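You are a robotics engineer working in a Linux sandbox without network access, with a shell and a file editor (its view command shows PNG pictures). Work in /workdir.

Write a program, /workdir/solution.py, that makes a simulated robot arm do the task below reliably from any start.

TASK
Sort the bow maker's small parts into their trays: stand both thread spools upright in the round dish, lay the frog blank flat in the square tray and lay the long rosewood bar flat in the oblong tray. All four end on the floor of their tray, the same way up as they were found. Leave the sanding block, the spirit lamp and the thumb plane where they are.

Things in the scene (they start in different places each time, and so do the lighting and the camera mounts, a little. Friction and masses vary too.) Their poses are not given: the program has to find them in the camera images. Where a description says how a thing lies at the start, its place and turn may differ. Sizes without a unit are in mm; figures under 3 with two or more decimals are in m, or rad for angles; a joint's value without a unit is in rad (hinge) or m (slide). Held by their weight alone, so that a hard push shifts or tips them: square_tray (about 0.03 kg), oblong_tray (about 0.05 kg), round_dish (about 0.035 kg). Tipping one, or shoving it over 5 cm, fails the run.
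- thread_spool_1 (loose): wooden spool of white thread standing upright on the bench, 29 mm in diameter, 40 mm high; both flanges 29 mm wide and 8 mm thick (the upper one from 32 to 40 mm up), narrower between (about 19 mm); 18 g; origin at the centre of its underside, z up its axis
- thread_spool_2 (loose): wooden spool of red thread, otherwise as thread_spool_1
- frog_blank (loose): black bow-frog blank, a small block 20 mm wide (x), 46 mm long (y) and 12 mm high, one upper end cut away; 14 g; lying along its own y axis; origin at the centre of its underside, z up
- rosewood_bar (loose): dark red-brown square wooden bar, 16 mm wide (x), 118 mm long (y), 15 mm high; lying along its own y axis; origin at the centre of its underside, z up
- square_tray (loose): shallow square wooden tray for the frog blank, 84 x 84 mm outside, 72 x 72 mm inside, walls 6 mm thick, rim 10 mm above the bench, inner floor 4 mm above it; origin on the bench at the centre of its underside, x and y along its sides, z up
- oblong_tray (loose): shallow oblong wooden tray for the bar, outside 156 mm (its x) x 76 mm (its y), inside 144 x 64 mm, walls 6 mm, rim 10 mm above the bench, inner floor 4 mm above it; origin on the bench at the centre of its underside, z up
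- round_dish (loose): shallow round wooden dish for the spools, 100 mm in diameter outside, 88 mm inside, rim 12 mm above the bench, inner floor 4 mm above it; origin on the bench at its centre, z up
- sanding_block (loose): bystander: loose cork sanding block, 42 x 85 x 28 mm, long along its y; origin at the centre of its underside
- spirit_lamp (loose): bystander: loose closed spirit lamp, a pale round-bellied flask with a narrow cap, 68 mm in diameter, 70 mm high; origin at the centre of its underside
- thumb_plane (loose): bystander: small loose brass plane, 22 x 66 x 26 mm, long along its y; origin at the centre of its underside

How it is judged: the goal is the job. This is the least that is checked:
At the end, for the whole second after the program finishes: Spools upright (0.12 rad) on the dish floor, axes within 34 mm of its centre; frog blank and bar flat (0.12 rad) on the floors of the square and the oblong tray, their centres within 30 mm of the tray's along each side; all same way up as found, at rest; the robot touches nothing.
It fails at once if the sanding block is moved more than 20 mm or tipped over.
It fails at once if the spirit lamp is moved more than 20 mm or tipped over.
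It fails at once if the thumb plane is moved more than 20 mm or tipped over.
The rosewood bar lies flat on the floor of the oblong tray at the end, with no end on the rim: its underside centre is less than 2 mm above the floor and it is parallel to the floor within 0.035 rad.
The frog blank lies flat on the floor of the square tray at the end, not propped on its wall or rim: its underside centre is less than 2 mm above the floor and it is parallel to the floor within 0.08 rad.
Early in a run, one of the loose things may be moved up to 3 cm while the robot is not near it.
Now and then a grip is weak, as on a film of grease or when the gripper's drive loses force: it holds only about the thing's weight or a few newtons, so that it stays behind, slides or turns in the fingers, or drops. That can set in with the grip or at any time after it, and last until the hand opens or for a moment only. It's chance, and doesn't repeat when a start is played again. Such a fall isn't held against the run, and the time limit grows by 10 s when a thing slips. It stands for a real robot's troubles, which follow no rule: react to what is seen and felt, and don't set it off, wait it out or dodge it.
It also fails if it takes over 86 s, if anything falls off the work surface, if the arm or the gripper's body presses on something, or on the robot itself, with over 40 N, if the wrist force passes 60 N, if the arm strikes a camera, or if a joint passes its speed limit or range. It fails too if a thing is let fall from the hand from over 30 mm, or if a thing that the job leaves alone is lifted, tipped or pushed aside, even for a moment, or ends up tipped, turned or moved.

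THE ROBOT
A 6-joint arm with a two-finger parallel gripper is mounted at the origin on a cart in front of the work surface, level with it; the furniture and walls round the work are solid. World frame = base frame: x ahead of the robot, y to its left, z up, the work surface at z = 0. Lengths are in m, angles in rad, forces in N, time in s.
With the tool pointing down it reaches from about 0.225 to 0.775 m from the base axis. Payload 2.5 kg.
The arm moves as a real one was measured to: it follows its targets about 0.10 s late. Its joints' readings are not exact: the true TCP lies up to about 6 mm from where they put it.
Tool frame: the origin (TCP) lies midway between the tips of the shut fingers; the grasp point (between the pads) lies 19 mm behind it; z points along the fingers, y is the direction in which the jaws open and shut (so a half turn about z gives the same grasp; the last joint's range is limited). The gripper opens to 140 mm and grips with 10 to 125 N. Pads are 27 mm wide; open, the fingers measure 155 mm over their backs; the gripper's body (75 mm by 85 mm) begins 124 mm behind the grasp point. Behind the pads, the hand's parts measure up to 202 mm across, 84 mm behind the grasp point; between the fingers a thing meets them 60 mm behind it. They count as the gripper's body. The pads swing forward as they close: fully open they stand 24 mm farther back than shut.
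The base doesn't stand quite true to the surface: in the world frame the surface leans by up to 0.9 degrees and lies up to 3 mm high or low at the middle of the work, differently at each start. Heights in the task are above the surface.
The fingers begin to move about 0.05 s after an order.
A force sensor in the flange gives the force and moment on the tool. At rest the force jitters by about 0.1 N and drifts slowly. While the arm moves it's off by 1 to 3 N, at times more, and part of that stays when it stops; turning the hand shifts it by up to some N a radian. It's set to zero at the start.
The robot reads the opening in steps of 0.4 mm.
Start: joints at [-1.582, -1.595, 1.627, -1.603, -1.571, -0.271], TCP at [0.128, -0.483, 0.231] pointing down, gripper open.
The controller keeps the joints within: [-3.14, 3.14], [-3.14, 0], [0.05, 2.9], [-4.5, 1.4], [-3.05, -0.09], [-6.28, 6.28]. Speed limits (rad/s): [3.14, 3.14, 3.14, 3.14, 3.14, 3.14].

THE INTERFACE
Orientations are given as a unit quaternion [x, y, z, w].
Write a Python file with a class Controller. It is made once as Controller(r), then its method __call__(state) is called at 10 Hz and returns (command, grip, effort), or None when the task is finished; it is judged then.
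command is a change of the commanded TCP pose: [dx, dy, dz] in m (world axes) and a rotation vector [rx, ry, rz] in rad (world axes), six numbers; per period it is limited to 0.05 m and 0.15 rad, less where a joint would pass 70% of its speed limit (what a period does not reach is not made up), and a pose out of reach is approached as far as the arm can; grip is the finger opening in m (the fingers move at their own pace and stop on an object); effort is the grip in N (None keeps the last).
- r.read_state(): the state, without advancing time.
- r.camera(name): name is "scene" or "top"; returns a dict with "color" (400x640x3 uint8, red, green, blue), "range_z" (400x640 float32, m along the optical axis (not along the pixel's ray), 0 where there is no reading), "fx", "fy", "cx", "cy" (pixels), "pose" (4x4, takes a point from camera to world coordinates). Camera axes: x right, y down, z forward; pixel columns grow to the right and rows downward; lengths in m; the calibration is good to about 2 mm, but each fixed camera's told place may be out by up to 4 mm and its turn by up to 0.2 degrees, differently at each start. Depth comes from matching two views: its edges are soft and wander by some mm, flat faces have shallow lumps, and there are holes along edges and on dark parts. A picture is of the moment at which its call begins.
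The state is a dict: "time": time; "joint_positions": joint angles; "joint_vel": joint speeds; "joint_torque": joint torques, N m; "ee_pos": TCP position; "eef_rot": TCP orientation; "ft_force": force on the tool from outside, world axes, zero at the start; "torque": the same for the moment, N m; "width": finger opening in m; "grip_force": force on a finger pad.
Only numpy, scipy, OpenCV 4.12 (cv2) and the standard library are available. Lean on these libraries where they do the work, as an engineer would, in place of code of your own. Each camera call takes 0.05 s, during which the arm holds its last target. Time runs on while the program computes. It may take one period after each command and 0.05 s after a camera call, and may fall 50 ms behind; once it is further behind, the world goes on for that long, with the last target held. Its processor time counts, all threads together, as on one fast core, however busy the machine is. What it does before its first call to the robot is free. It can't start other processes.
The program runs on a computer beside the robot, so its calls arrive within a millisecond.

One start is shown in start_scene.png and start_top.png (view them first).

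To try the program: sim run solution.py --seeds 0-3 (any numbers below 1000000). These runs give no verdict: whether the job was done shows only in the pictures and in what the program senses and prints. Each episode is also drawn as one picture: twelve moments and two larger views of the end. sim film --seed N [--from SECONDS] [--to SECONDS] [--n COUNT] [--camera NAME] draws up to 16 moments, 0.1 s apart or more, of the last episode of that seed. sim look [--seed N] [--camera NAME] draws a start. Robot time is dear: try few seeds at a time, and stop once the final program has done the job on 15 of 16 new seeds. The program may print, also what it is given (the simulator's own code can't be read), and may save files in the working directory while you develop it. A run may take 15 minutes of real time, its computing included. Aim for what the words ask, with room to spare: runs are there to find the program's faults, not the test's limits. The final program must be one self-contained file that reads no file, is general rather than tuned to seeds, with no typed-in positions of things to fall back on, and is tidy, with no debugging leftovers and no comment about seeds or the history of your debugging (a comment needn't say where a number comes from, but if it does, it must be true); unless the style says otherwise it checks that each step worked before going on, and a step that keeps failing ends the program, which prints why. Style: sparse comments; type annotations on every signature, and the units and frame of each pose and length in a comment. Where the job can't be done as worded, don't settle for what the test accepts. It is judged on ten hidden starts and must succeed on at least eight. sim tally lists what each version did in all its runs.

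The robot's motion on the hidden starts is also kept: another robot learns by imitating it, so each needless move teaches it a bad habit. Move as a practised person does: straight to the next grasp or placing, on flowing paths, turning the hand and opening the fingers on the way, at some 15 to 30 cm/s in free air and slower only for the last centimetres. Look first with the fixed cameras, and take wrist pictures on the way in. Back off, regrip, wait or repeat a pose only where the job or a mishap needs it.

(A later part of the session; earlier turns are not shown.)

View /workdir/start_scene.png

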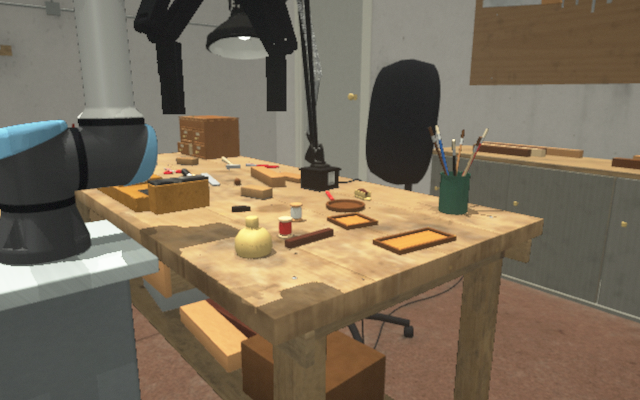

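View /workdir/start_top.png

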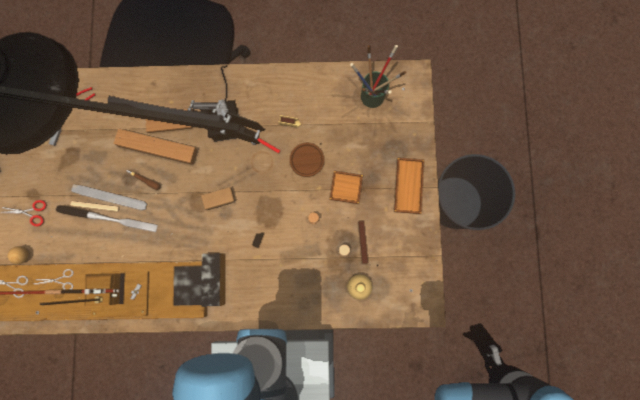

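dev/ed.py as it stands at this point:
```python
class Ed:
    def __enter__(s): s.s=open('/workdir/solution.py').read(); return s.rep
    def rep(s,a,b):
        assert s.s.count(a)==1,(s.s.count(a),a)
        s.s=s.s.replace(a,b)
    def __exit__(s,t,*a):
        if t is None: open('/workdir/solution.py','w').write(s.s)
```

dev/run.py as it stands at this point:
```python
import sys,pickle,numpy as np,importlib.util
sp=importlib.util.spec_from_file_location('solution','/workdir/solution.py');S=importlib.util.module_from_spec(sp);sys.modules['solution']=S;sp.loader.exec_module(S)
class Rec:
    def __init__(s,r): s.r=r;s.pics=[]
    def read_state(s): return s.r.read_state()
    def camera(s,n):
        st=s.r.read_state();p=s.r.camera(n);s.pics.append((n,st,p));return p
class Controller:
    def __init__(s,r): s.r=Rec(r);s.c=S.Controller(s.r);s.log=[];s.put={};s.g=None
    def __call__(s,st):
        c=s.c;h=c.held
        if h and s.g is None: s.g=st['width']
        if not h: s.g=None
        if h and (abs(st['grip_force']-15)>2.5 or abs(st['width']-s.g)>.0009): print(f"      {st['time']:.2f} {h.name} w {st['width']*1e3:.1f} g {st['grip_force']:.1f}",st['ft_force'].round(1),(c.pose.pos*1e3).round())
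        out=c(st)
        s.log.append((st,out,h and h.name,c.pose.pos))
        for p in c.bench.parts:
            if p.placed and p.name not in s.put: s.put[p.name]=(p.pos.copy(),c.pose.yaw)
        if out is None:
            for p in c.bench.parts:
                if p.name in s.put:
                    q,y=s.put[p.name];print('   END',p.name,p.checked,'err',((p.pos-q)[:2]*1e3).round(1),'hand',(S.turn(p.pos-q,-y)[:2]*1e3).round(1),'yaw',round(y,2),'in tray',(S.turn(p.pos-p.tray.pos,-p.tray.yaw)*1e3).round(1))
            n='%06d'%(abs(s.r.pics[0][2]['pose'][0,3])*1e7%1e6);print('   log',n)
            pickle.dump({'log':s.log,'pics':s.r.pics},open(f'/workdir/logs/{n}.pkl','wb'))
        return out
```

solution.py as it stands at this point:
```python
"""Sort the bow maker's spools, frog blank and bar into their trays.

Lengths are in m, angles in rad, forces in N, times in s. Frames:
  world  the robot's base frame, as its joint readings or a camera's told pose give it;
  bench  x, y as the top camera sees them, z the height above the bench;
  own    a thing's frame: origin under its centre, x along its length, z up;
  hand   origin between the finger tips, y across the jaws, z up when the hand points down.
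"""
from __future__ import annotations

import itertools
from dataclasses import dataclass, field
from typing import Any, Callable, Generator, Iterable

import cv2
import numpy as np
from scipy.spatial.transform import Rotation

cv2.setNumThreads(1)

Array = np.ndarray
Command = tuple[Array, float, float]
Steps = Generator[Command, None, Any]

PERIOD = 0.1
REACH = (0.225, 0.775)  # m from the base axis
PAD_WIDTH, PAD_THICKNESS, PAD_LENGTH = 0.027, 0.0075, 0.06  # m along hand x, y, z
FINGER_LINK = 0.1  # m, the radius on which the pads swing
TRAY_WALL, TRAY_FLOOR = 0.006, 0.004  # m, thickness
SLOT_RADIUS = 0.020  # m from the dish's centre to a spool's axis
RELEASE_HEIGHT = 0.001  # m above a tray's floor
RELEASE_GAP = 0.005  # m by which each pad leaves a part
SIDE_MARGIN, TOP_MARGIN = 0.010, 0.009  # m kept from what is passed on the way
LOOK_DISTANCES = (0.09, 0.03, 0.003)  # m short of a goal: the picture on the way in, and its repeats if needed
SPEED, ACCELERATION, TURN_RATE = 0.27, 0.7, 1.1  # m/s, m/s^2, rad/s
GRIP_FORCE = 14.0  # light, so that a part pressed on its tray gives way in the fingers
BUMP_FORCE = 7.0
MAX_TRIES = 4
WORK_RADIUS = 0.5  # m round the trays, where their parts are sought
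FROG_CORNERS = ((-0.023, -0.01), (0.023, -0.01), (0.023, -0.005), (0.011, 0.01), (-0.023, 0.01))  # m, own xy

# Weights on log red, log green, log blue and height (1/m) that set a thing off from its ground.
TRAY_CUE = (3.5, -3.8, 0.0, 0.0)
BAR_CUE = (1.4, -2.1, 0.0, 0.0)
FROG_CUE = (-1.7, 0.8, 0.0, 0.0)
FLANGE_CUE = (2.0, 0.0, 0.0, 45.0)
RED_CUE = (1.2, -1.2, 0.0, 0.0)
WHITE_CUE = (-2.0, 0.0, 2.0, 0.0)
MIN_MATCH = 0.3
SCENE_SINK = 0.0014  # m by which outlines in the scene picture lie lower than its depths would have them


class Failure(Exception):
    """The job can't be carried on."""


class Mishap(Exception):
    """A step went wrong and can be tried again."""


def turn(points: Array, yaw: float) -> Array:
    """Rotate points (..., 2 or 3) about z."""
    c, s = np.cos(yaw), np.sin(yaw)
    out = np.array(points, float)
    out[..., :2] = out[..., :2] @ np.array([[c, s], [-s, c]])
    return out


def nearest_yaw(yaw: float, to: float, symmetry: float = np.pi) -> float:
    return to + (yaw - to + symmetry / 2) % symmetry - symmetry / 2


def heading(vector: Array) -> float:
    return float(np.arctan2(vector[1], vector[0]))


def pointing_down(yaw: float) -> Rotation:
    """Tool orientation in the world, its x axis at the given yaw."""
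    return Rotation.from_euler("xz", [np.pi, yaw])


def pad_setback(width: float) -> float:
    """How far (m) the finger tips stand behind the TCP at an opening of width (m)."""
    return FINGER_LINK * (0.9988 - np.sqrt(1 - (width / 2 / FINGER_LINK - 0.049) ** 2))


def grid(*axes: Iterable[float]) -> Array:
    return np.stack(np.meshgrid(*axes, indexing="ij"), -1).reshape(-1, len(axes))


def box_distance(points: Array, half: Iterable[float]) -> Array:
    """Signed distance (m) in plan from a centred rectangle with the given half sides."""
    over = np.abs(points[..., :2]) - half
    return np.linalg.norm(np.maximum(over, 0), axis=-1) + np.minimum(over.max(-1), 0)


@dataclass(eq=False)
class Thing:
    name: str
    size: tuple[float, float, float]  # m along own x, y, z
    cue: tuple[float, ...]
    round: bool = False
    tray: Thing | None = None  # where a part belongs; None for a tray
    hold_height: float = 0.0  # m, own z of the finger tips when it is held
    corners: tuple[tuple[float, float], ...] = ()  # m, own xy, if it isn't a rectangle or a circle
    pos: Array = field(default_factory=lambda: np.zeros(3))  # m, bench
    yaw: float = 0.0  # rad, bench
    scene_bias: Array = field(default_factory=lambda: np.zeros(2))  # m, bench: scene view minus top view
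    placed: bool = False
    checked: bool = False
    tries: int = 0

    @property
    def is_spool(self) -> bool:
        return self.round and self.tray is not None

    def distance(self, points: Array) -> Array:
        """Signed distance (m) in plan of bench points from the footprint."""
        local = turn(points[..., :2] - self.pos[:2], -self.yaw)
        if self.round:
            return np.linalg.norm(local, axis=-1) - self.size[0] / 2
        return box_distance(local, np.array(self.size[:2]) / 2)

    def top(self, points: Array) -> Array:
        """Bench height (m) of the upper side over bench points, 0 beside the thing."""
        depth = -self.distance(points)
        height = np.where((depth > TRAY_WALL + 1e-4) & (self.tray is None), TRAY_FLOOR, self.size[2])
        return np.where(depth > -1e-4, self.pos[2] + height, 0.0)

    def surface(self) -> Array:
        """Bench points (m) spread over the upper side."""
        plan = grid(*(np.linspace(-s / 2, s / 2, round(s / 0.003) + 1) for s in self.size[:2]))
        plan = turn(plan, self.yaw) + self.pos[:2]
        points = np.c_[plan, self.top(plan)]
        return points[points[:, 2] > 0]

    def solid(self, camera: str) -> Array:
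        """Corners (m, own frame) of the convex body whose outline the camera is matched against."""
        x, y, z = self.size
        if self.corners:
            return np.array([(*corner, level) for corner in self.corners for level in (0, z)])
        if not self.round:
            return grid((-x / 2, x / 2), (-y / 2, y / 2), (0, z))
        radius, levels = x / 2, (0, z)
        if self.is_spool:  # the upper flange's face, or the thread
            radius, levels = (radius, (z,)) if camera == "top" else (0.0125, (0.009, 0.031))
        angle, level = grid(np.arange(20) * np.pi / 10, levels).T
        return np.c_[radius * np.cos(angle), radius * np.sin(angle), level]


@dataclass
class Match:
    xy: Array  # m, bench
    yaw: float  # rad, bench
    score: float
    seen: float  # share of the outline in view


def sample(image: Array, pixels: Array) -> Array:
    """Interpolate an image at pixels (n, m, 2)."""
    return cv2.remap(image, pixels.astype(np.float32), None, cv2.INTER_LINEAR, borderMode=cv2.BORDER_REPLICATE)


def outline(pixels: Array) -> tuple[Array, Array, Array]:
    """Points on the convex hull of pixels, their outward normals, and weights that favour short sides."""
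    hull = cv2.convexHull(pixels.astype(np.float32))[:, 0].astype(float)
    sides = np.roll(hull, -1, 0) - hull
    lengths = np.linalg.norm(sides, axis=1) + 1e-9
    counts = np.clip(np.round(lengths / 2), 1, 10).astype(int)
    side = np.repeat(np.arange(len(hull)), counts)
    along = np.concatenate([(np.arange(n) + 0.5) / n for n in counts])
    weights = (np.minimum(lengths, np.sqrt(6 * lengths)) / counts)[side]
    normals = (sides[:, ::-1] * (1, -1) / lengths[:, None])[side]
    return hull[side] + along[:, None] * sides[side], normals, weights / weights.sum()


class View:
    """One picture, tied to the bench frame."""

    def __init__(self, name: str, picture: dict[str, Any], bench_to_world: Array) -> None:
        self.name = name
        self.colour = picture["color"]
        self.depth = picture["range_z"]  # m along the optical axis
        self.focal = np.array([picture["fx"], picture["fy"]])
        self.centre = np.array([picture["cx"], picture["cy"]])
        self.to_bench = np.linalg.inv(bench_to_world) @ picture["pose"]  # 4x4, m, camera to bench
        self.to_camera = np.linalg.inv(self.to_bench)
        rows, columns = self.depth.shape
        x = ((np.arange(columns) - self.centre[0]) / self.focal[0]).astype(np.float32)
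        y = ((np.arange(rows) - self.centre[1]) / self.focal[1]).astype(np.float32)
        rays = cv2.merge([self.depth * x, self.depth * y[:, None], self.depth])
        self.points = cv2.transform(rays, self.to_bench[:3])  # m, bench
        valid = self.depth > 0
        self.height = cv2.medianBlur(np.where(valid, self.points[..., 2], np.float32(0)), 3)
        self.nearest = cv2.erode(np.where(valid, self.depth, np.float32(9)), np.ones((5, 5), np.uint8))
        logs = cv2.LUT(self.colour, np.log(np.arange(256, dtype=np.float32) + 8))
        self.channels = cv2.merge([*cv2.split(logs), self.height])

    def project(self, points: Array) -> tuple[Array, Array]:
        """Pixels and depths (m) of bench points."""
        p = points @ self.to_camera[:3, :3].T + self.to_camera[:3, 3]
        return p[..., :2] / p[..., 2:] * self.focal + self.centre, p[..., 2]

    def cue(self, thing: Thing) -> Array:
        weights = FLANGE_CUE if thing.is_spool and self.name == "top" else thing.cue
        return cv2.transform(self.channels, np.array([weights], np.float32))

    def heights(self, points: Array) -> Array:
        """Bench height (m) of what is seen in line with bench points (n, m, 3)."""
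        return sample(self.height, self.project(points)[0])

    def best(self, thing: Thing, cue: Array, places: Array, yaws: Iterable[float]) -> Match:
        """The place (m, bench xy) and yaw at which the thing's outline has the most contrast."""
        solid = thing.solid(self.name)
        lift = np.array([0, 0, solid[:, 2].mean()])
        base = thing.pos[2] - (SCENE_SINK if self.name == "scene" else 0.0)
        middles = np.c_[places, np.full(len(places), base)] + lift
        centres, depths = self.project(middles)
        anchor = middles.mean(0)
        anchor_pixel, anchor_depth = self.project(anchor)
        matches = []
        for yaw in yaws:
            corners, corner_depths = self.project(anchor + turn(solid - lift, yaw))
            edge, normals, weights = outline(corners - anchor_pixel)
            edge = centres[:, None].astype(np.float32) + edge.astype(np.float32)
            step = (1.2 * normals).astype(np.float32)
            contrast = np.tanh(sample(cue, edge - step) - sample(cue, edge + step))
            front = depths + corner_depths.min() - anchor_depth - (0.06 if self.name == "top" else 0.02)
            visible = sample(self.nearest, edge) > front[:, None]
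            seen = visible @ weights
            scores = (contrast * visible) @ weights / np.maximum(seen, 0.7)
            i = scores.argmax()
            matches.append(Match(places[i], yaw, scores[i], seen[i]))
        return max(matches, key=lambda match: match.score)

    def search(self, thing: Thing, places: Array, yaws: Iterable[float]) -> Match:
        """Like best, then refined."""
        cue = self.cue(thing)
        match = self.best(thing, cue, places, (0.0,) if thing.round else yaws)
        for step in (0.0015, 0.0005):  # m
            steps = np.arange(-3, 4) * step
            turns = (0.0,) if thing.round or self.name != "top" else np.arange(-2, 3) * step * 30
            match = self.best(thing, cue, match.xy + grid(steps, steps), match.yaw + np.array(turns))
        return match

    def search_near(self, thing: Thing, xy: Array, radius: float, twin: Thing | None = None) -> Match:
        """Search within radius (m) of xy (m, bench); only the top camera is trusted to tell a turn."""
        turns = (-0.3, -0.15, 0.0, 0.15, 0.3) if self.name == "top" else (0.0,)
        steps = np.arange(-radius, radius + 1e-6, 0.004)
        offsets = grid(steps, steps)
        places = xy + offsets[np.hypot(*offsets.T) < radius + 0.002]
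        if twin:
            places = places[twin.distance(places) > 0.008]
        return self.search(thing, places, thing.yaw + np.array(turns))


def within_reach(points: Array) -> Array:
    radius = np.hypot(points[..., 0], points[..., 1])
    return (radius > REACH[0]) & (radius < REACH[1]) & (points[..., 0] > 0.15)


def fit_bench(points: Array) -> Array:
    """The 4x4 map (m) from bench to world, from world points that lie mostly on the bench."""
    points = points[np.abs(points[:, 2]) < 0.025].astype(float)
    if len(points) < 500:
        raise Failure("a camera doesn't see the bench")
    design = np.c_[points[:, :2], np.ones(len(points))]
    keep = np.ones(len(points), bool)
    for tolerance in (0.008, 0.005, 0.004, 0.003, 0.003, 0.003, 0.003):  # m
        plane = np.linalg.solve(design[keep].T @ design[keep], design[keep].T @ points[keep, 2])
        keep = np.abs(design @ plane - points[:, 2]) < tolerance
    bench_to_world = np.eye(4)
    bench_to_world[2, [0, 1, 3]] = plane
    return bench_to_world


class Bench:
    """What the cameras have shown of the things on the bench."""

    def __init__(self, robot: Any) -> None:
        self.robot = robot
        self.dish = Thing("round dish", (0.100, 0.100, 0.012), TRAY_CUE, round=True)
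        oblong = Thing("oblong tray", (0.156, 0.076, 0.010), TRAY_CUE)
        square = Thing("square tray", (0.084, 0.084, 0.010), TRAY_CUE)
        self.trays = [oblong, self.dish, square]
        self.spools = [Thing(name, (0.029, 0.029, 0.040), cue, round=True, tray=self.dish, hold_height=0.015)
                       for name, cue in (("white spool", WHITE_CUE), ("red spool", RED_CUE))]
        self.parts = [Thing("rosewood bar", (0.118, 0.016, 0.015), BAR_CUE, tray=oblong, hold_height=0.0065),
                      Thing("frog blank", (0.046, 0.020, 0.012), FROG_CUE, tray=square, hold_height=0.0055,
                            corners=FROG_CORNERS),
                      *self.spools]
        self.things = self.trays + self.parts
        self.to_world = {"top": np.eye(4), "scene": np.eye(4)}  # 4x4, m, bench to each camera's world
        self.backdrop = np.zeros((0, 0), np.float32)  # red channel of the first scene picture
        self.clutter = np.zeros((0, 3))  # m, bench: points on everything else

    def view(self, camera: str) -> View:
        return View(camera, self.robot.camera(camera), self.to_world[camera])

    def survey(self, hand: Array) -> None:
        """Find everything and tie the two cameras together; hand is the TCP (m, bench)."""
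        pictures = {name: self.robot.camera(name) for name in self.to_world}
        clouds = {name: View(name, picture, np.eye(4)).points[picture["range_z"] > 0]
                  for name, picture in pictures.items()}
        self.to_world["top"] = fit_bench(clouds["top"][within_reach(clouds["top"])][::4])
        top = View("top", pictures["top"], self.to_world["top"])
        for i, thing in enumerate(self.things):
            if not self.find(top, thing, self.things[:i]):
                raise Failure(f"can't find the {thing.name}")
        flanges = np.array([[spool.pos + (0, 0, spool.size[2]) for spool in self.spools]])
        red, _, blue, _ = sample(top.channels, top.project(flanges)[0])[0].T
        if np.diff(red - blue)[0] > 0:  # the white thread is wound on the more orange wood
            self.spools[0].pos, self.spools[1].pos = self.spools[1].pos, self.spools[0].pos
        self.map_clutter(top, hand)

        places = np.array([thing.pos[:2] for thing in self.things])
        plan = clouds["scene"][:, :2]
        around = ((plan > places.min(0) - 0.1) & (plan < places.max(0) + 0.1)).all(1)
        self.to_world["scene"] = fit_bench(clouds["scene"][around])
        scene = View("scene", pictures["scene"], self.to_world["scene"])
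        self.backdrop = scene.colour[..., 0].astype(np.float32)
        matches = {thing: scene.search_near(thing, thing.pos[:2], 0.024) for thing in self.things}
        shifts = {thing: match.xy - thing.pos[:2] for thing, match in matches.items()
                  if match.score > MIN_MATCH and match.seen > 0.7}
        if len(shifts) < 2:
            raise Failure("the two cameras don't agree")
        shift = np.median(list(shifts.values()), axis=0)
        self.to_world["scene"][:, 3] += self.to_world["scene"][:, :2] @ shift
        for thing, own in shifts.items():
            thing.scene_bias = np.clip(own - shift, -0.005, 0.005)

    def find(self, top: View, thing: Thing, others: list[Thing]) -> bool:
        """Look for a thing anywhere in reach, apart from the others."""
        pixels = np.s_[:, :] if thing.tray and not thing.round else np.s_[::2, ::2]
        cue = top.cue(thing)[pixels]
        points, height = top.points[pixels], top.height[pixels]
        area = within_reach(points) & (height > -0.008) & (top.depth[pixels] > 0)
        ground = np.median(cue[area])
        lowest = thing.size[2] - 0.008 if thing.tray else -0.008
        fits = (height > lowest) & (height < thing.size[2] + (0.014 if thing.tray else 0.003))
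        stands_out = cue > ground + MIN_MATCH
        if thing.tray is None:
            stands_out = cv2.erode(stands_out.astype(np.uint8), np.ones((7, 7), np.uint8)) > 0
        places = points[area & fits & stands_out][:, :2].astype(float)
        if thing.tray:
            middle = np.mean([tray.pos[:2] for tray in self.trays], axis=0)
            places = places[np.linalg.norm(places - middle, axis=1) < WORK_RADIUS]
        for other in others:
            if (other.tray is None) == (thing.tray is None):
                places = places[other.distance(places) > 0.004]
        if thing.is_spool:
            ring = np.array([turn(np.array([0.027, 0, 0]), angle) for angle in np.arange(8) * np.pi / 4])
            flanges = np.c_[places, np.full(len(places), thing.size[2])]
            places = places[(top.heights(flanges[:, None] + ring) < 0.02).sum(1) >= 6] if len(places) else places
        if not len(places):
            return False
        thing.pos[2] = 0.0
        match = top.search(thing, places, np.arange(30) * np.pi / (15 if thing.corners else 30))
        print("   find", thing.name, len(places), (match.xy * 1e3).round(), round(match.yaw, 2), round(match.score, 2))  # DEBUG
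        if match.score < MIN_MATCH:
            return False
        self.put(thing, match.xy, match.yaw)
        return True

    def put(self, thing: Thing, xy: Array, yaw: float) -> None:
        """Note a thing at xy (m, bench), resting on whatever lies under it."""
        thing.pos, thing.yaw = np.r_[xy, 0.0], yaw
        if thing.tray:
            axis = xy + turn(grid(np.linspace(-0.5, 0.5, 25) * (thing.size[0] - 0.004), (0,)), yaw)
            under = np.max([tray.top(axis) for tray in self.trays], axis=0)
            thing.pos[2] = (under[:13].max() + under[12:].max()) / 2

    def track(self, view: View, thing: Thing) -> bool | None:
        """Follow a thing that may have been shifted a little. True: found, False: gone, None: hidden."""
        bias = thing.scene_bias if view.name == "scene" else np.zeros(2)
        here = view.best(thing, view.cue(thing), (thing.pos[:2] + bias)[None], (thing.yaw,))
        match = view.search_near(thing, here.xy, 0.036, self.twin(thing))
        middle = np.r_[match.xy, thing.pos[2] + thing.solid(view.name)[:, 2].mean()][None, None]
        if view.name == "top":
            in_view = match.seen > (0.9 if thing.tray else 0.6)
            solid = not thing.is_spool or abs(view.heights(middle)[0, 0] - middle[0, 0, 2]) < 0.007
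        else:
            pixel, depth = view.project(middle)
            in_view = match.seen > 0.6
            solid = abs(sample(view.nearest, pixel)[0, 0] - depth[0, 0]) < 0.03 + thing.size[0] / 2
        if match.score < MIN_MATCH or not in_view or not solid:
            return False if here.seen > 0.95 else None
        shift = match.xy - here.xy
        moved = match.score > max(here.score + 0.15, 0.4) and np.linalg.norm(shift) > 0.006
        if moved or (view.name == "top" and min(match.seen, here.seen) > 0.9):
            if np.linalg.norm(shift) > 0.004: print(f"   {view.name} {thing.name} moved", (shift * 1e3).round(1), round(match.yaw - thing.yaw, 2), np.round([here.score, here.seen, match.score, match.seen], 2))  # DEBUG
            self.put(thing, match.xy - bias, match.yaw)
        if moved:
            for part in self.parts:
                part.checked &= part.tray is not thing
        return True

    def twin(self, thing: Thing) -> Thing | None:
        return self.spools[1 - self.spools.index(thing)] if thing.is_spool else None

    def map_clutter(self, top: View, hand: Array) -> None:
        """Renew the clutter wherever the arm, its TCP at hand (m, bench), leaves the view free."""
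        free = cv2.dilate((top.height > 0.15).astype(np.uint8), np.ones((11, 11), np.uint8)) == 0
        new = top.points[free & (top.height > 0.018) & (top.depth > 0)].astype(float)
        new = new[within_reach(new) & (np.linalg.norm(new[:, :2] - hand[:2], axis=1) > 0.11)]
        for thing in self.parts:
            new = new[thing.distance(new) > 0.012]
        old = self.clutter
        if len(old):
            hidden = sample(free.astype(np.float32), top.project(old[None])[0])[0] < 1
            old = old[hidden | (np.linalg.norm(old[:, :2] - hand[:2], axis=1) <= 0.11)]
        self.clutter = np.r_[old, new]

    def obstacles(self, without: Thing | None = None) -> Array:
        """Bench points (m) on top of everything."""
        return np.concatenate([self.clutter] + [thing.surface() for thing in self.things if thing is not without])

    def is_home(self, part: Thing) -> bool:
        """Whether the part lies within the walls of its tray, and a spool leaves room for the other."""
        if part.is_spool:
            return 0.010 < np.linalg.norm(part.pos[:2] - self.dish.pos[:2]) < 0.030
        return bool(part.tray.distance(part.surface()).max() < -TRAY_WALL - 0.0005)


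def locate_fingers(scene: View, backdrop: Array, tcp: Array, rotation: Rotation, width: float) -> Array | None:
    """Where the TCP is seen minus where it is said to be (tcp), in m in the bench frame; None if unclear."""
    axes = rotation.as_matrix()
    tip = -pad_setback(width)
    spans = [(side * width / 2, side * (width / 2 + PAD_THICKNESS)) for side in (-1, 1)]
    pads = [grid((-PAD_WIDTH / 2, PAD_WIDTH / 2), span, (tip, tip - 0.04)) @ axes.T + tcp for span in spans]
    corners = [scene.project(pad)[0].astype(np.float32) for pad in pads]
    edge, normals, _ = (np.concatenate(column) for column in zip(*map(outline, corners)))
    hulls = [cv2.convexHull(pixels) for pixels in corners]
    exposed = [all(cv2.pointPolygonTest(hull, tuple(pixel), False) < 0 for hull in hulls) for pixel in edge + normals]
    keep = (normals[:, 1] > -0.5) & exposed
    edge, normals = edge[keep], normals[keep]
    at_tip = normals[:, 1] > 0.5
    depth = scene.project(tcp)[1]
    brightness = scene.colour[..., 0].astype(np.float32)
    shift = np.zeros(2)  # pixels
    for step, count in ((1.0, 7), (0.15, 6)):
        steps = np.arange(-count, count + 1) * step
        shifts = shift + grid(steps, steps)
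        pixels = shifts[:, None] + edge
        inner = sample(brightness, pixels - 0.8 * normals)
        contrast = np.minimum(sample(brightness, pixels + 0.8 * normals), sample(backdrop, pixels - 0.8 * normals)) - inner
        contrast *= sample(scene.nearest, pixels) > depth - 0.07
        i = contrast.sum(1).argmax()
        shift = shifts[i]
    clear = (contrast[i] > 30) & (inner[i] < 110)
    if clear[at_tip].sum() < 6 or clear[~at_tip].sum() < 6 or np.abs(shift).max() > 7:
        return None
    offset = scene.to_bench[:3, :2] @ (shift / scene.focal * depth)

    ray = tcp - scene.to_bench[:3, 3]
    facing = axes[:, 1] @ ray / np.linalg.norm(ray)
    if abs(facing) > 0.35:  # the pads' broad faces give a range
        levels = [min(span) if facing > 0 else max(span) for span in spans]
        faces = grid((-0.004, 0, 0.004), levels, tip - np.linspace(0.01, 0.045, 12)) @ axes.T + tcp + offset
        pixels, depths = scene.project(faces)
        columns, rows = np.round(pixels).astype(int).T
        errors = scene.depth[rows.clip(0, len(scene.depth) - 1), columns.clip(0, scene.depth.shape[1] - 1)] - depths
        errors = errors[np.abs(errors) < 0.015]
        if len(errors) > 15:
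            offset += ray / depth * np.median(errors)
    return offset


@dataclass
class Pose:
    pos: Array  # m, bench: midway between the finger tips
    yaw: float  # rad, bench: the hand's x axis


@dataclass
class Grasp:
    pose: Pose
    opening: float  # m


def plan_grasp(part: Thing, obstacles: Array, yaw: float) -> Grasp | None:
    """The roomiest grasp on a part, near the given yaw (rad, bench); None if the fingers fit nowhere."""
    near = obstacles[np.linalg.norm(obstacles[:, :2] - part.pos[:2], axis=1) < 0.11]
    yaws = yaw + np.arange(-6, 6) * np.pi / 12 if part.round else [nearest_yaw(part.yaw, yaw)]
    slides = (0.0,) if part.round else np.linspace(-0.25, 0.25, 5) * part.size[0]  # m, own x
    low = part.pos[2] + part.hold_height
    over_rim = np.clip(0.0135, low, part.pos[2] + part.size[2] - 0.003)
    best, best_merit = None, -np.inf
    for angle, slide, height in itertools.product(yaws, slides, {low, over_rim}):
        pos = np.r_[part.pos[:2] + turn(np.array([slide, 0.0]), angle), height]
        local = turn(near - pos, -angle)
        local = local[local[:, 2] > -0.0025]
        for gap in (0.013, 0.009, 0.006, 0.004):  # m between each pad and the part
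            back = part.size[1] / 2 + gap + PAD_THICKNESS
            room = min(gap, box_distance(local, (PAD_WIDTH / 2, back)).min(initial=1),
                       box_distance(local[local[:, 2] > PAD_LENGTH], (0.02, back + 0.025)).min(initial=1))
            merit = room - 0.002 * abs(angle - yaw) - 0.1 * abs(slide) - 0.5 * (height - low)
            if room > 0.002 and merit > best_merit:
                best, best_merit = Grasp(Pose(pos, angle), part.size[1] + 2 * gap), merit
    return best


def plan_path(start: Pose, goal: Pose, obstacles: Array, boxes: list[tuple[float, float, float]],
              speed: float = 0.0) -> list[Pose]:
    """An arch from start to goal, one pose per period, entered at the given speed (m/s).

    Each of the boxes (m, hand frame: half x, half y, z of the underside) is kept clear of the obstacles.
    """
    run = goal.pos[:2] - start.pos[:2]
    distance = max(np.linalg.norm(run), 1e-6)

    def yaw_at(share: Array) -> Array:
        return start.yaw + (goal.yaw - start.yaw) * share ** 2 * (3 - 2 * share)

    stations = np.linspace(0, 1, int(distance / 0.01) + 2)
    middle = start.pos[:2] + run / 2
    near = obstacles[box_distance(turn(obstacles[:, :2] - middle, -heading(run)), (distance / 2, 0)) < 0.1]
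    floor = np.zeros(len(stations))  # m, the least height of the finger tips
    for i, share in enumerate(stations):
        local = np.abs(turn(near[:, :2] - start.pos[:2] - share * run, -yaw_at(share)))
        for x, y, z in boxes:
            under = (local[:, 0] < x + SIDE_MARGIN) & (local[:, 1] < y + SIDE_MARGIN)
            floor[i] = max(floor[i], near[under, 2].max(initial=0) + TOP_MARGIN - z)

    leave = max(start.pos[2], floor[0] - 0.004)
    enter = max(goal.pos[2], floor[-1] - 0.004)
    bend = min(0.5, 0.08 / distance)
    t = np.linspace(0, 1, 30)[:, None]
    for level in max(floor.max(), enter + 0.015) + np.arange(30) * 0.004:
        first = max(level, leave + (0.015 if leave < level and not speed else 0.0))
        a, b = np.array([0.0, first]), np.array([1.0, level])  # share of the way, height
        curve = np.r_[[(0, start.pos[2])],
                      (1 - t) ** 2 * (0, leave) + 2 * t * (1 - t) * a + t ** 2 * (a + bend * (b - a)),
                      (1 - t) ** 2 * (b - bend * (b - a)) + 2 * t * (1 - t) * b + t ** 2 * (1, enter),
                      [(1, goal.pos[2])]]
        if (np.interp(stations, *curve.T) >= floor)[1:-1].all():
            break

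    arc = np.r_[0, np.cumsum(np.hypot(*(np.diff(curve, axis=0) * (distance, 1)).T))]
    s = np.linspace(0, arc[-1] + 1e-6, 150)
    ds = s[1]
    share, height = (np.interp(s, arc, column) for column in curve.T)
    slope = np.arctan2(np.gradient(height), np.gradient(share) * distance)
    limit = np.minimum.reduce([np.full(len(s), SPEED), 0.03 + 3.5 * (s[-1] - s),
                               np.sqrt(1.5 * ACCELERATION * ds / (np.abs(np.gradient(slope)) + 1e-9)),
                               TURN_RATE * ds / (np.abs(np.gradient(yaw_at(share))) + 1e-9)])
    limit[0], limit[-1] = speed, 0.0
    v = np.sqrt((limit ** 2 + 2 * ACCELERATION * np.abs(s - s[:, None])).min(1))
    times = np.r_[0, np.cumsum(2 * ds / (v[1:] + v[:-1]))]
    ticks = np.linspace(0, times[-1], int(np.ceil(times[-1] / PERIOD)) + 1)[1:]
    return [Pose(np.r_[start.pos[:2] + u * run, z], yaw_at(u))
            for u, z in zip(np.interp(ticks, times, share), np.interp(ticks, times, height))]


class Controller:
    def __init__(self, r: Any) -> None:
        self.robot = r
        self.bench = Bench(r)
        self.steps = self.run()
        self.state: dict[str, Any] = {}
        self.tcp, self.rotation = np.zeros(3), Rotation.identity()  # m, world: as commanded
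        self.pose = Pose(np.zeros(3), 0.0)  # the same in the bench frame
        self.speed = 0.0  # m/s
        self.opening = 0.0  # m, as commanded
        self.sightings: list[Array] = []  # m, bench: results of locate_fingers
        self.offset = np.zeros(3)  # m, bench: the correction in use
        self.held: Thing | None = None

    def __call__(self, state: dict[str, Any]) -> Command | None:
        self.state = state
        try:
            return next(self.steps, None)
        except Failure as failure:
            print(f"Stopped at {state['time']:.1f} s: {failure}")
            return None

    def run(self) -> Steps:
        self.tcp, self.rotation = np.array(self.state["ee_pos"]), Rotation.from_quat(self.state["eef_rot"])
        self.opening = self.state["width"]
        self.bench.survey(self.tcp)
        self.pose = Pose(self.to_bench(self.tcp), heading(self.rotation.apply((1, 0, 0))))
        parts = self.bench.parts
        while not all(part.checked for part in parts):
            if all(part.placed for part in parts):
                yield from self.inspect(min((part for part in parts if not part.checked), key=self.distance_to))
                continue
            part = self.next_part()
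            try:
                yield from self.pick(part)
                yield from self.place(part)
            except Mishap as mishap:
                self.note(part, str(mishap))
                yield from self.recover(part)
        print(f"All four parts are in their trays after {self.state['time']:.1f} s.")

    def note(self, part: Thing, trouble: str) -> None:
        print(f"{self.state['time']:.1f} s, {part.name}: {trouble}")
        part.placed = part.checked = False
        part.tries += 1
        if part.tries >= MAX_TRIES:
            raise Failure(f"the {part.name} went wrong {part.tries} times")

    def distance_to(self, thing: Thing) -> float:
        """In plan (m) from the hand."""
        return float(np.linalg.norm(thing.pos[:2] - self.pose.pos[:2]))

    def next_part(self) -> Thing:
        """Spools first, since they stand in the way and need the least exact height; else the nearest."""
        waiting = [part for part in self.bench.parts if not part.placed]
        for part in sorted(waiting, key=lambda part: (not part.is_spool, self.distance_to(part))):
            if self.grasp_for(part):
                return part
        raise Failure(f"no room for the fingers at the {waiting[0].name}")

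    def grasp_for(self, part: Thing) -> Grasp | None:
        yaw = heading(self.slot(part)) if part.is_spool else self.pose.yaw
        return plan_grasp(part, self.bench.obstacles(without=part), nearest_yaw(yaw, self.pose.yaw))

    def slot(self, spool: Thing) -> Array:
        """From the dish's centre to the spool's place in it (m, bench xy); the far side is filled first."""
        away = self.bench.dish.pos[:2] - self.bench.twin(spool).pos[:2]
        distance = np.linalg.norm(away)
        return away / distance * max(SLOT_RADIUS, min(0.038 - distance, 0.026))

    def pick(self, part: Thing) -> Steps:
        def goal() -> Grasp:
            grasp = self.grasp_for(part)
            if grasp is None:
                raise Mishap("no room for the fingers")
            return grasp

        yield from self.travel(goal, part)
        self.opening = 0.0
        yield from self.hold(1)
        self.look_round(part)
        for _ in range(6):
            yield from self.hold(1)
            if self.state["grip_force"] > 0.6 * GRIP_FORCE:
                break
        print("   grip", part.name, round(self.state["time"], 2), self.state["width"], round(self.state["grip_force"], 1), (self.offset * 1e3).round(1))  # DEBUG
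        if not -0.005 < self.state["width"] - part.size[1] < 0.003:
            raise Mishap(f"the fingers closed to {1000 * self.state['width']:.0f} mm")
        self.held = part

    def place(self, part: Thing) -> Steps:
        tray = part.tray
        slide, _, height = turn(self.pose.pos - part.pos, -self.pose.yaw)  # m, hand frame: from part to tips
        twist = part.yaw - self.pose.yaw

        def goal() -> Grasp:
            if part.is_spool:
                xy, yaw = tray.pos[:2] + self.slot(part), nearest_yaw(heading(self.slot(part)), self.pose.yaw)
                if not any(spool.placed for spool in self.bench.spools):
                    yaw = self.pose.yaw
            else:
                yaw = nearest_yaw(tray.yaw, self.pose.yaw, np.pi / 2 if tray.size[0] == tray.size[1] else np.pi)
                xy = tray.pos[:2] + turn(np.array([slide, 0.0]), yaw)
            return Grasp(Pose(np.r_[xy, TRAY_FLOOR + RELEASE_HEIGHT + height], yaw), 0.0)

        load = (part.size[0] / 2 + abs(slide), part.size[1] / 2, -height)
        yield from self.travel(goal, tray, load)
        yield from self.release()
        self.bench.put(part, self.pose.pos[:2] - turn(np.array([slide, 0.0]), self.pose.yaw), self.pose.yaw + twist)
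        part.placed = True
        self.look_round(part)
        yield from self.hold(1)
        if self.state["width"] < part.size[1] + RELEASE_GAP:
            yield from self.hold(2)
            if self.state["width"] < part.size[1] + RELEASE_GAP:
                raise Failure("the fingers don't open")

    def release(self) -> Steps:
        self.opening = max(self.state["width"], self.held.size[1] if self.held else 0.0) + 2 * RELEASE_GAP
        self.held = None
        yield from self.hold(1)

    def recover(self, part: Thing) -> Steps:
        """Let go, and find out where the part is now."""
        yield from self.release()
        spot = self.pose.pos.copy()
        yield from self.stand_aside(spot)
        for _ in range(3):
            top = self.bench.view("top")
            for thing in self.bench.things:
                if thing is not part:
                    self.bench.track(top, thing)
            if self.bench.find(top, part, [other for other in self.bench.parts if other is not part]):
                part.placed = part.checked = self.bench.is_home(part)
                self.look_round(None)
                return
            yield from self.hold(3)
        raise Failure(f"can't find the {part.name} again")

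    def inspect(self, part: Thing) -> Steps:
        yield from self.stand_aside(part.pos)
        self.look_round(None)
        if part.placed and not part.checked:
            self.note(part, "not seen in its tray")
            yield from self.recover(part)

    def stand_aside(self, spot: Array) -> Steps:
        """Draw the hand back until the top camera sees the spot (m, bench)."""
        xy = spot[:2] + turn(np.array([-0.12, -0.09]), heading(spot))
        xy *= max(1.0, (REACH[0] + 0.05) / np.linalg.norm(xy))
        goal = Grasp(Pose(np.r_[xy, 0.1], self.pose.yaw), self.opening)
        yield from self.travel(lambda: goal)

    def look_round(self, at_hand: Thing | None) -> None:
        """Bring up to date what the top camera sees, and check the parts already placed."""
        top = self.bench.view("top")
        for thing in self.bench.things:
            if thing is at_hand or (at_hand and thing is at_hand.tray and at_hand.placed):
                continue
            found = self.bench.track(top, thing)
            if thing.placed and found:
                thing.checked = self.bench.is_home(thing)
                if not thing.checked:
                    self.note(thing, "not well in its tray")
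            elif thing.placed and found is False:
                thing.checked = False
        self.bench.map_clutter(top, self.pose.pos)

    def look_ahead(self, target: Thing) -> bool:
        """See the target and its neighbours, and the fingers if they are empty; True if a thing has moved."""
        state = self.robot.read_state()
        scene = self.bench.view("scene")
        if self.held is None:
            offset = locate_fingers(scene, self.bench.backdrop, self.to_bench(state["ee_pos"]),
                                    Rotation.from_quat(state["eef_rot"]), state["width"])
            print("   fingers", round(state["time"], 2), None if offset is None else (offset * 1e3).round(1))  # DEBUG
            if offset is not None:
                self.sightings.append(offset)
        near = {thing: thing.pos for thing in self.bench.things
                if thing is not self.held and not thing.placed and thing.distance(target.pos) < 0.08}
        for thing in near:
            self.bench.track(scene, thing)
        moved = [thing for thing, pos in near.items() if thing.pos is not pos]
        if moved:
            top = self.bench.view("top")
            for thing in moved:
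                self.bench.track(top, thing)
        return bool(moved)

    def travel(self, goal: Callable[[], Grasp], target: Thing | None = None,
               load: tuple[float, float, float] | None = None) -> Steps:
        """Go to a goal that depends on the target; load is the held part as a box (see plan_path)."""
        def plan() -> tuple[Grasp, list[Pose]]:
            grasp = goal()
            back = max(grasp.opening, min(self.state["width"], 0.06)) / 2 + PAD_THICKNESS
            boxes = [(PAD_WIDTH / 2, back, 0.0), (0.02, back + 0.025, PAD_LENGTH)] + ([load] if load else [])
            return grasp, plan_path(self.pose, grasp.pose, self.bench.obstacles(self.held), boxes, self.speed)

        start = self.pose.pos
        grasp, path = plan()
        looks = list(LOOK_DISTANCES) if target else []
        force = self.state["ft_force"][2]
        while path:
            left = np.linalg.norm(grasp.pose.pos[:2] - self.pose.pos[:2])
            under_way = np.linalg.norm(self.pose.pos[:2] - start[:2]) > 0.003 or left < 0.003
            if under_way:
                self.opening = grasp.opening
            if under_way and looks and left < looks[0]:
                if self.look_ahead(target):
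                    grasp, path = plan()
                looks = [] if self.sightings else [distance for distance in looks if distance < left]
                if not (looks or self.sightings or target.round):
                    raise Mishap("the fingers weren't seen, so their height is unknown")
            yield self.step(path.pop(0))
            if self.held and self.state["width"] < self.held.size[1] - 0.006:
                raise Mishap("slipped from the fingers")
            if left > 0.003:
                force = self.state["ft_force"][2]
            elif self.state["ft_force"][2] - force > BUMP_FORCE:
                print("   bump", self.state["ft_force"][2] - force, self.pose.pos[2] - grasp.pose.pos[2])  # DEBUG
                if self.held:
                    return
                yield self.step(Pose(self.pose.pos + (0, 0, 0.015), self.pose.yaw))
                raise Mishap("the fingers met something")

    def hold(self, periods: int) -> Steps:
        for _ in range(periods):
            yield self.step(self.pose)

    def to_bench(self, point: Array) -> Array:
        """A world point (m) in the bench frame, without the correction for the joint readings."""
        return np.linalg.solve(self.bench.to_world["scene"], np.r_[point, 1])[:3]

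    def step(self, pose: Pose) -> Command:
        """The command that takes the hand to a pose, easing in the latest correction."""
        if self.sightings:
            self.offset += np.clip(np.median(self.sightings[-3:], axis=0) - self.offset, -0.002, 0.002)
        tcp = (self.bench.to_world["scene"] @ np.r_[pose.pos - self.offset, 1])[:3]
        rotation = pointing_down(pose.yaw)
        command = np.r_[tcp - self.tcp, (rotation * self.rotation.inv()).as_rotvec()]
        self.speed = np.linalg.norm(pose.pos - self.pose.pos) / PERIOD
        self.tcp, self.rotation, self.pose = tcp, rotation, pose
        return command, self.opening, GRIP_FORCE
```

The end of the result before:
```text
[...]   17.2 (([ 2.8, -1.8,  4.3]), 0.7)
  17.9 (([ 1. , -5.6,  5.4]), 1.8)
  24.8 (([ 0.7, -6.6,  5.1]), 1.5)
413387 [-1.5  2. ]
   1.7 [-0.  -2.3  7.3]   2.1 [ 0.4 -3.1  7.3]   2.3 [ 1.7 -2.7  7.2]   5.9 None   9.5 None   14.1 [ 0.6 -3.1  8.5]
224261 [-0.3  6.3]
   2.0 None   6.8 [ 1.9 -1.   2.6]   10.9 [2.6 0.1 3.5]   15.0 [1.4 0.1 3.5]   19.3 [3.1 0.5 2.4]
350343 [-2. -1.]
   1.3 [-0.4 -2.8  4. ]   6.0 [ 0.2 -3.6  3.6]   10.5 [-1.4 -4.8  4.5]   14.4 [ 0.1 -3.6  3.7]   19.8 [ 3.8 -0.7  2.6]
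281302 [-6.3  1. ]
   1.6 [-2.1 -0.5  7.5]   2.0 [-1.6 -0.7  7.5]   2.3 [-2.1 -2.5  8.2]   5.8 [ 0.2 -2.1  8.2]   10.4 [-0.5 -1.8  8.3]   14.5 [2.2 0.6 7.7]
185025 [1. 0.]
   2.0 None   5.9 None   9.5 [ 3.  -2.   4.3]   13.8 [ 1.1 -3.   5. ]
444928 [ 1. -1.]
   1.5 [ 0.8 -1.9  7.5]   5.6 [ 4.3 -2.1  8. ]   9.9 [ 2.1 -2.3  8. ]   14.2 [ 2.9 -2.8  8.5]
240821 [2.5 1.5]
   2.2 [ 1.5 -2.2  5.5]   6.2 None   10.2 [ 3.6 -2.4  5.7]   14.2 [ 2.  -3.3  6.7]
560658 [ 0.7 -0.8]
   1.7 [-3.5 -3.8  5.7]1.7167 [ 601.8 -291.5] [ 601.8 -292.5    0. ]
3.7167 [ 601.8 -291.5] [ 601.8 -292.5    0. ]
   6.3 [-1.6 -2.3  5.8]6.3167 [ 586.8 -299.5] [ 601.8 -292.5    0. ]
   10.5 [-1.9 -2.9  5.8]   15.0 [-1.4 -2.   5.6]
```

```bash
cd /workdir/dev; python3 - <<'E'
from ed import Ed
with Ed() as rep:
    rep("and np.linalg.norm(shift) > 0.006","and np.linalg.norm(shift) > 0.008")
    rep("            return 0.010 < np.linalg.norm(part.pos[:2] - self.dish.pos[:2]) < 0.030\n",
        "            radius = np.linalg.norm(part.pos[:2] - self.dish.pos[:2])\n            return bool(radius < 0.032 and (radius > 0.010 or self.twin(part).placed))\n")
    rep("GRIP_FORCE = 14.0","GRIP_FORCE = 12.0")
    rep("clear[at_tip].sum() < 6","clear[at_tip].sum() < 5")
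    rep("    leave = max(start.pos[2], floor[0] - 0.004)\n    enter = max(goal.pos[2], floor[-1] - 0.004)\n",
        "    leave = max(start.pos[2] + lift, floor[0] - 0.004)\n    enter = max(goal.pos[2], floor[-1] - 0.004)\n")
    rep("              speed: float = 0.0) -> list[Pose]:","              speed: float, lift: float) -> list[Pose]:")
    rep("entered at the given speed (m/s).","entered at speed (m/s), rising at first by lift (m).")
    rep('''            return grasp, plan_path(self.pose, grasp.pose, self.bench.obstacles(self.held), boxes, self.speed)
''','''            lift = 0.015 if load and self.pose.pos is start else 0.0
            return grasp, plan_path(self.pose, grasp.pose, self.bench.obstacles(self.held), boxes, self.speed, lift)
''')
    rep('''                raise Mishap("slipped from the fingers")''','''                yield from self.flinch()
                raise Mishap("slipped from the fingers")''')
    rep('''                yield self.step(Pose(self.pose.pos + (0, 0, 0.015), self.pose.yaw))
''','''                yield from self.flinch()
''')
    rep('''    def hold(self, periods''','''    def flinch(self) -> Steps:
        """Break off a descent before the fingers press on anything."""
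        self.held = None
        yield self.step(Pose(self.pose.pos + (0, 0, 0.015), self.pose.yaw))

    def hold(self, periods''')
E
sed -i "s/abs(st\['grip_force'\]-15)>2.5/abs(st['grip_force']-13)>2.5/" run.py
cd ..; sim run dev/run.py --seeds 11-20 | grep -vE "find .*(tray|dish)|printed|drawn|grip .* 1[1-4]\.[0-9] \["
```

```text
seed 11: ran (20.8 s, 0.35 s of it while the program computed)
  peaks (forces smoothed over 0.04 s; joint_speed as a share of its limit): {'wrist_N': 3.0, 'joint_speed': 0.48}
       find rosewood bar 878 [ 425. -141.] 0.18 0.67
       find frog blank 676 [476. -76.] 6.1 0.7
       find white spool 30 [ 376. -306.] 0.0 0.94
       find red spool 17 [ 449. -269.] 0.0 0.92
       fingers 1.57 [-1.1  2.1  3.8]
       top white spool moved [  7.5 -21.5] 0.0 [-0.05  1.    0.92  1.  ]
       fingers 6.27 None
       fingers 9.97 None
       top white spool moved [ 5. -0.] 0.18 [0.87 1.   0.98 1.  ]
       fingers 14.67 [ 2.2 -1.9  1.9]
       top frog blank moved [ 0. -5.] -0.03 [0.42 1.   0.74 1.  ]
    All four parts are in their trays after 19.4 s.
       END rosewood bar True err [-0.5 -2.5] hand [0.1 2.5] yaw -3.29 in tray [0.1 2.5 4. ]
       END frog blank True err [ 0. -5.] hand [-1.   4.9] yaw -3.34 in tray [-4.9 -0.9  4. ]
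       END white spool True err [ 5.5 -0. ] hand [-4.   3.8] yaw -2.37 in tray [ -9.4 -13.9   4. ]
       END red spool True err [ 3. -2.] hand [-0.5  3.6] yaw -2.29 in tray [14.2 14.2  4. ]
       log 123832
seed 12: ran (21.82 s, 0.32 s of it while the program computed)
  peaks (forces smoothed over 0.04 s; joint_speed as a share of its limit): {'wrist_N': 2.9, 'joint_speed': 0.34}
       find rosewood bar 688 [493. -89.] 3.02 0.72
       find frog blank 470 [ 421. -277.] 5.98 0.71
       find white spool 22 [ 439. -175.] 0.0 0.91
       find red spool 12 [473. -35.] 0.0 0.91
       fingers 2.02 None
       fingers 2.37 [ 0.5 -3.8  3.6]
       top frog blank moved [19.5  8.5] 0.03 [-0.12  1.    0.7   1.  ]
       fingers 7.07 [ 3.2 -1.5  2.5]
       fingers 11.77 [ 0.1 -4.3  4. ]
       fingers 16.07 [ 1.2 -4.5  3.7]
    All four parts are in their trays after 20.5 s.
       END rosewood bar True err [-1.  -0.5] hand [-0.9 -0.6] yaw -0.15 in tray [0.9 0.6 4. ]
       END frog blank True err [-1. -1.] hand [-0.8 -1.2] yaw -0.18 in tray [-1.2  0.8  4. ]
       END white spool True err [-2.5  2.5] hand [-2.9 -2. ] yaw -1.38 in tray [  1.2 -17.2   4. ]
       END red spool True err [-2.5 -0.5] hand [ 0.3 -2.5] yaw -1.5 in tray [-4.  20.7  4. ]
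       log 103516
seed 13: ran (21.73 s, 0.28 s of it while the program computed)
  peaks (forces smoothed over 0.04 s; joint_speed as a share of its limit): {'wrist_N': 3.04, 'joint_speed': 0.43}
       find rosewood bar 777 [ 437. -322.] 0.45 0.62
       find frog blank 275 [423.  32.] 0.21 0.6
       find white spool 32 [ 414. -179.] 0.0 0.94
       find red spool 16 [ 492. -161.] 0.0 0.91
       fingers 1.82 [-2.5 -3.4  6.2]
       top oblong tray moved [ 14.5 -20.5] 0.02 [0.   1.   0.63 1.  ]
       fingers 6.32 [-1.5 -4.1  7.2]
       fingers 10.52 [-2.1 -4.   6.9]
       fingers 15.42 [ 0.3 -3.3  6.7]
    All four parts are in their trays after 20.3 s.
       END rosewood bar True err [ 1.  -2.5] hand [-1.5  2.3] yaw -3.34 in tray [-1.5  2.3  4. ]
       END frog blank True err [-3.  -1.5] hand [2.9 1.8] yaw -3.23 in tray [-1.8  2.9  4. ]
       END white spool True err [-1.   1.5] hand [-1.8 -0.2] yaw -1.1 in tray [  8.2 -16.3   4. ]
       END red spool True err [-1.5  1. ] hand [-1.5 -1. ] yaw -1.16 in tray [-9.6 19.5  4. ]
       log 535691
seed 14: ran (20.86 s, 0.41 s of it while the program computed)
  peaks (forces smoothed over 0.04 s; joint_speed as a share of its limit): {'wrist_N': 3.1, 'joint_speed': 0.33}
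       find rosewood bar 986 [448. -41.] 2.98 0.72
       find frog blank 925 [ 407. -188.] 5.98 0.7
       find white spool 28 [ 439. -258.] 0.0 0.92
       find red spool 12 [ 476. -115.] 0.0 0.9
       fingers 1.88 [-1.8 -1.6  6.9]
       top rosewood bar moved [-15.   5.] 0.0 [0.35 1.   0.7  1.  ]
       fingers 6.08 [-0.1 -2.   7. ]
       fingers 10.38 None
       fingers 14.57 [-1.1 -2.3  8. ]
    All four parts are in their trays after 19.4 s.
       END rosewood bar True err [-1.5 -0. ] hand [-1.5  0.1] yaw 0.09 in tray [-1.5  0.1  4. ]
       END frog blank True err [-0.5 -0.5] hand [-0.6 -0.4] yaw 0.13 in tray [-0.6 -0.4  4. ]
       END white spool True err [-0.5 -0.5] hand [ 0.3 -0.6] yaw -1.26 in tray [  5.6 -19.5   4. ]
       END red spool True err [-2.  0.] hand [-0.7 -1.9] yaw -1.23 in tray [-9.2 18.8  4. ]
       log 089571
seed 15: ran (21.0 s, 0.2 s of it while the program computed)
  peaks (forces smoothed over 0.04 s; joint_speed as a share of its limit): {'wrist_N': 14.84, 'joint_speed': 0.43}
       find rosewood bar 841 [ 481. -197.] 0.06 0.59
       find frog blank 389 [ 455. -277.] 0.6 0.57
       find white spool 28 [465.   5.] 0.0 0.9
       find red spool 13 [466. -74.] 0.0 0.86
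       fingers 2.2 [ 1.4 -6.6  7.3]
       scene red spool moved [-12.5 -24. ] 0.0 [0.2  0.33 0.87 1.  ]
       fingers 6.75 [  7.9 -10.2   6.9]
          8.15 red spool w 26.8 g 3.4 [-3.1  0.1 -0.3] [452. -19.  28.]
       bump 13.810654200161178 0.0
       fingers 11.15 [ 2.9 -6.3  7.6]
       top red spool moved [1.  7.5] -0.01 [0.58 1.   0.96 1.  ]
       fingers 15.15 None
    All four parts are in their trays after 19.6 s.
       END rosewood bar True err [0.5 1. ] hand [0.4 1. ] yaw -0.07 in tray [-0.4 -1.   4. ]
       END frog blank True err [-1.   0.5] hand [-1.1  0.3] yaw -0.16 in tray [0.9 0.7 4. ]
       END white spool True err [-2.   0.5] hand [-1.9 -0.8] yaw -0.66 in tray [16.4 -7.2  4. ]
       END red spool True err [1. 7.] hand [-1.7  6.9] yaw -0.39 in tray [-17.7  14.2   4. ]
       log 169631
seed 16: ran (26.66 s, 0.36 s of it while the program computed)
  peaks (forces smoothed over 0.04 s; joint_speed as a share of its limit): {'wrist_N': 3.07, 'joint_speed': 0.36}
       find rosewood bar 850 [415. -83.] 0.18 0.74
       find frog blank 486 [ 395. -198.] 6.09 0.7
       find white spool 29 [420.  12.] 0.0 0.92
       find red spool 15 [ 402. -332.] 0.0 0.92
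       fingers 1.58 [ 0.9 -2.6  4.2]
       scene round dish moved [ 1.5 31.5] 0.0 [0.14 1.   0.66 0.85]
       fingers 6.63 [ 4.6 -2.5  5.1]
       fingers 11.73 [ 2.  -4.1  4.9]
       fingers 15.43 [ 2.3 -5.1  5.7]
          16.83 rosewood bar w 0.4 g 0.0 [3.4 3.8 0.6] [419. -83.  27.]
    16.9 s, rosewood bar: slipped from the fingers
       find rosewood bar 864 [416. -84.] 0.18 0.74
       fingers 19.03 [ 3.2 -3.8  5. ]
    23.8 s, rosewood bar: not seen in its tray
       find rosewood bar 889 [ 677. -153.] 0.1 0.62
    All four parts are in their trays after 25.2 s.
       END rosewood bar True err [-1.3 -1.2] hand [-1.5 -1. ] yaw 0.13 in tray [-1.5 -1.   4. ]
       END frog blank True err [-2. -3.] hand [-2. -3.] yaw -0.01 in tray [-3.  2.  4.]
       END white spool True err [-0.5 -0. ] hand [-0.2 -0.5] yaw -1.13 in tray [  9.7 -15.8   4. ]
       END red spool True err [-3. -0.] hand [-1.4 -2.6] yaw -1.07 in tray [-12.7  17.5   4. ]
       log 201694
seed 17: ran (21.17 s, 0.22 s of it while the program computed)
  peaks (forces smoothed over 0.04 s; joint_speed as a share of its limit): {'wrist_N': 6.6, 'joint_speed': 0.45}
       find rosewood bar 857 [ 381. -240.] 2.87 0.57
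       find frog blank 285 [438.  21.] 0.73 0.59
       find white spool 27 [ 420. -181.] 0.0 0.95
       find red spool 11 [ 369. -302.] 0.0 0.91
       fingers 1.73 [1.4 0.2 4.9]
       top square tray moved [15. 16.] -0.02 [-0.    1.    0.52  1.  ]
       fingers 6.13 [4.2 1.5 4.5]
       top white spool moved [3.5 2. ] 0.0 [0.89 1.   0.96 1.  ]
       fingers 9.93 [3.6 0.9 4.5]
       top red spool moved [ 2.5 -7. ] -0.04 [0.62 1.   0.96 1.  ]
       fingers 14.33 [-0.1 -4.1  6.3]
    All four parts are in their trays after 19.7 s.
       END rosewood bar True err [ 0.5 -0.5] hand [-0.5  0.5] yaw -3.1 in tray [ 0.5 -0.5  4. ]
       END frog blank True err [-2.  -1.5] hand [ 1.6 -1.9] yaw -1.65 in tray [-2.4 -1.7  4. ]
       END white spool True err [2.5 1.5] hand [-2.8 -0.8] yaw -2.87 in tray [21.8  6.8  4. ]
       END red spool True err [ 2.  -6.5] hand [0.1 6.8] yaw -2.83 in tray [-17.1 -12.6   4. ]
       log 355250
seed 18: ran (21.92 s, 0.28 s of it while the program computed)
  peaks (forces smoothed over 0.04 s; joint_speed as a share of its limit): {'wrist_N': 2.91, 'joint_speed': 0.44}
       find rosewood bar 882 [501.  36.] 0.34 0.68
       find frog blank 423 [ 455. -188.] 0.57 0.69
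       find white spool 23 [ 441. -286.] 0.0 0.92
       find red spool 14 [ 416. -137.] 0.0 0.88
       fingers 1.78 [ 3.8 -2.7  2.8]
       top oblong tray moved [16. -1.] 0.0 [0.35 0.92 0.63 0.97]
       fingers 6.38 [ 9.6 -2.1  2.9]
       fingers 10.58 [ 7.8 -2.1  3.6]
       fingers 15.48 [ 9.2 -1.2  2.4]
    All four parts are in their trays after 20.5 s.
       END rosewood bar True err [-1. -2.] hand [-1.1 -2. ] yaw 0.03 in tray [-1.1 -2.   4. ]
       END frog blank True err [-0.5 -2. ] hand [-0.2 -2.1] yaw -0.16 in tray [-2.1  0.2  4. ]
       END white spool True err [-0.5 -1.5] hand [-0.5 -1.5] yaw -0.01 in tray [-20.5  -1.3   4. ]
       END red spool True err [-1. -1.] hand [-1. -1.] yaw 0.04 in tray [19.  -0.2  4. ]
       log 951611
seed 19: ran (21.29 s, 0.24 s of it while the program computed)
  peaks (forces smoothed over 0.04 s; joint_speed as a share of its limit): {'wrist_N': 2.97, 'joint_speed': 0.29}
       find rosewood bar 710 [ 429. -100.] 3.05 0.62
       find frog blank 331 [460.  21.] 0.13 0.55
       find white spool 25 [ 461. -188.] 0.0 0.93
       find red spool 15 [ 449. -313.] 0.0 0.91
       fingers 1.74 [-1.5  1.8  2.5]
       top frog blank moved [-29.   1.] 0.0 [0.04 1.   0.58 1.  ]
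       fingers 5.94 [ 1.8 -1.1  1.4]
       fingers 10.74 [ 3.5 -1.   1.3]
       fingers 15.24 [4.7 2.7 0.6]
    All four parts are in their trays after 19.9 s.
       END rosewood bar True err [-1.5  1.5] hand [-1.5  1.5] yaw 0.01 in tray [-1.5  1.5  4. ]
       END frog blank True err [-0.5  0.5] hand [-0.6  0.4] yaw -0.18 in tray [0.4 0.6 4. ]
       END white spool True err [-1.   0.5] hand [-0.9 -0.7] yaw -1.09 in tray [  8.4 -16.6   4. ]
       END red spool True err [-1.  1.] hand [-1.3 -0.4] yaw -1.1 in tray [-10.1  19.3   4. ]
       log 105937
seed 20: ran (19.1 s, 0.15 s of it while the program computed)
  peaks (forces smoothed over 0.04 s; joint_speed as a share of its limit): {'wrist_N': 3.05, 'joint_speed': 0.41}
       find rosewood bar 685 [ 432. -223.] 0.25 0.59
       find frog blank 995 [ 409. -287.] 0.18 0.56
       find white spool 31 [ 388. -173.] 0.0 0.95
       find red spool 16 [424. -59.] 0.0 0.87
       fingers 1.75 [-1.  -4.2  6.7]
       fingers 5.85 [-0.1 -4.7  7.1]
       fingers 9.45 None
       fingers 13.35 [ 0.6 -5.4  7.7]
    All four parts are in their trays after 17.8 s.
       END rosewood bar True err [ 0.5 -0. ] hand [ 0.5 -0.1] yaw 0.19 in tray [ 0.5 -0.1  4. ]
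       END frog blank True err [-0.5 -0.5] hand [-0.5 -0.5] yaw 0.02 in tray [-0.5 -0.5  4. ]
       END white spool True err [-2.   0.5] hand [-1.9 -0.8] yaw -0.65 in tray [-17.9  12.7   4. ]
       END red spool True err [ 1. -2.] hand [ 2.  -0.9] yaw -0.67 in tray [ 16.8 -14.3   4. ]
       log 360308
10 run
```

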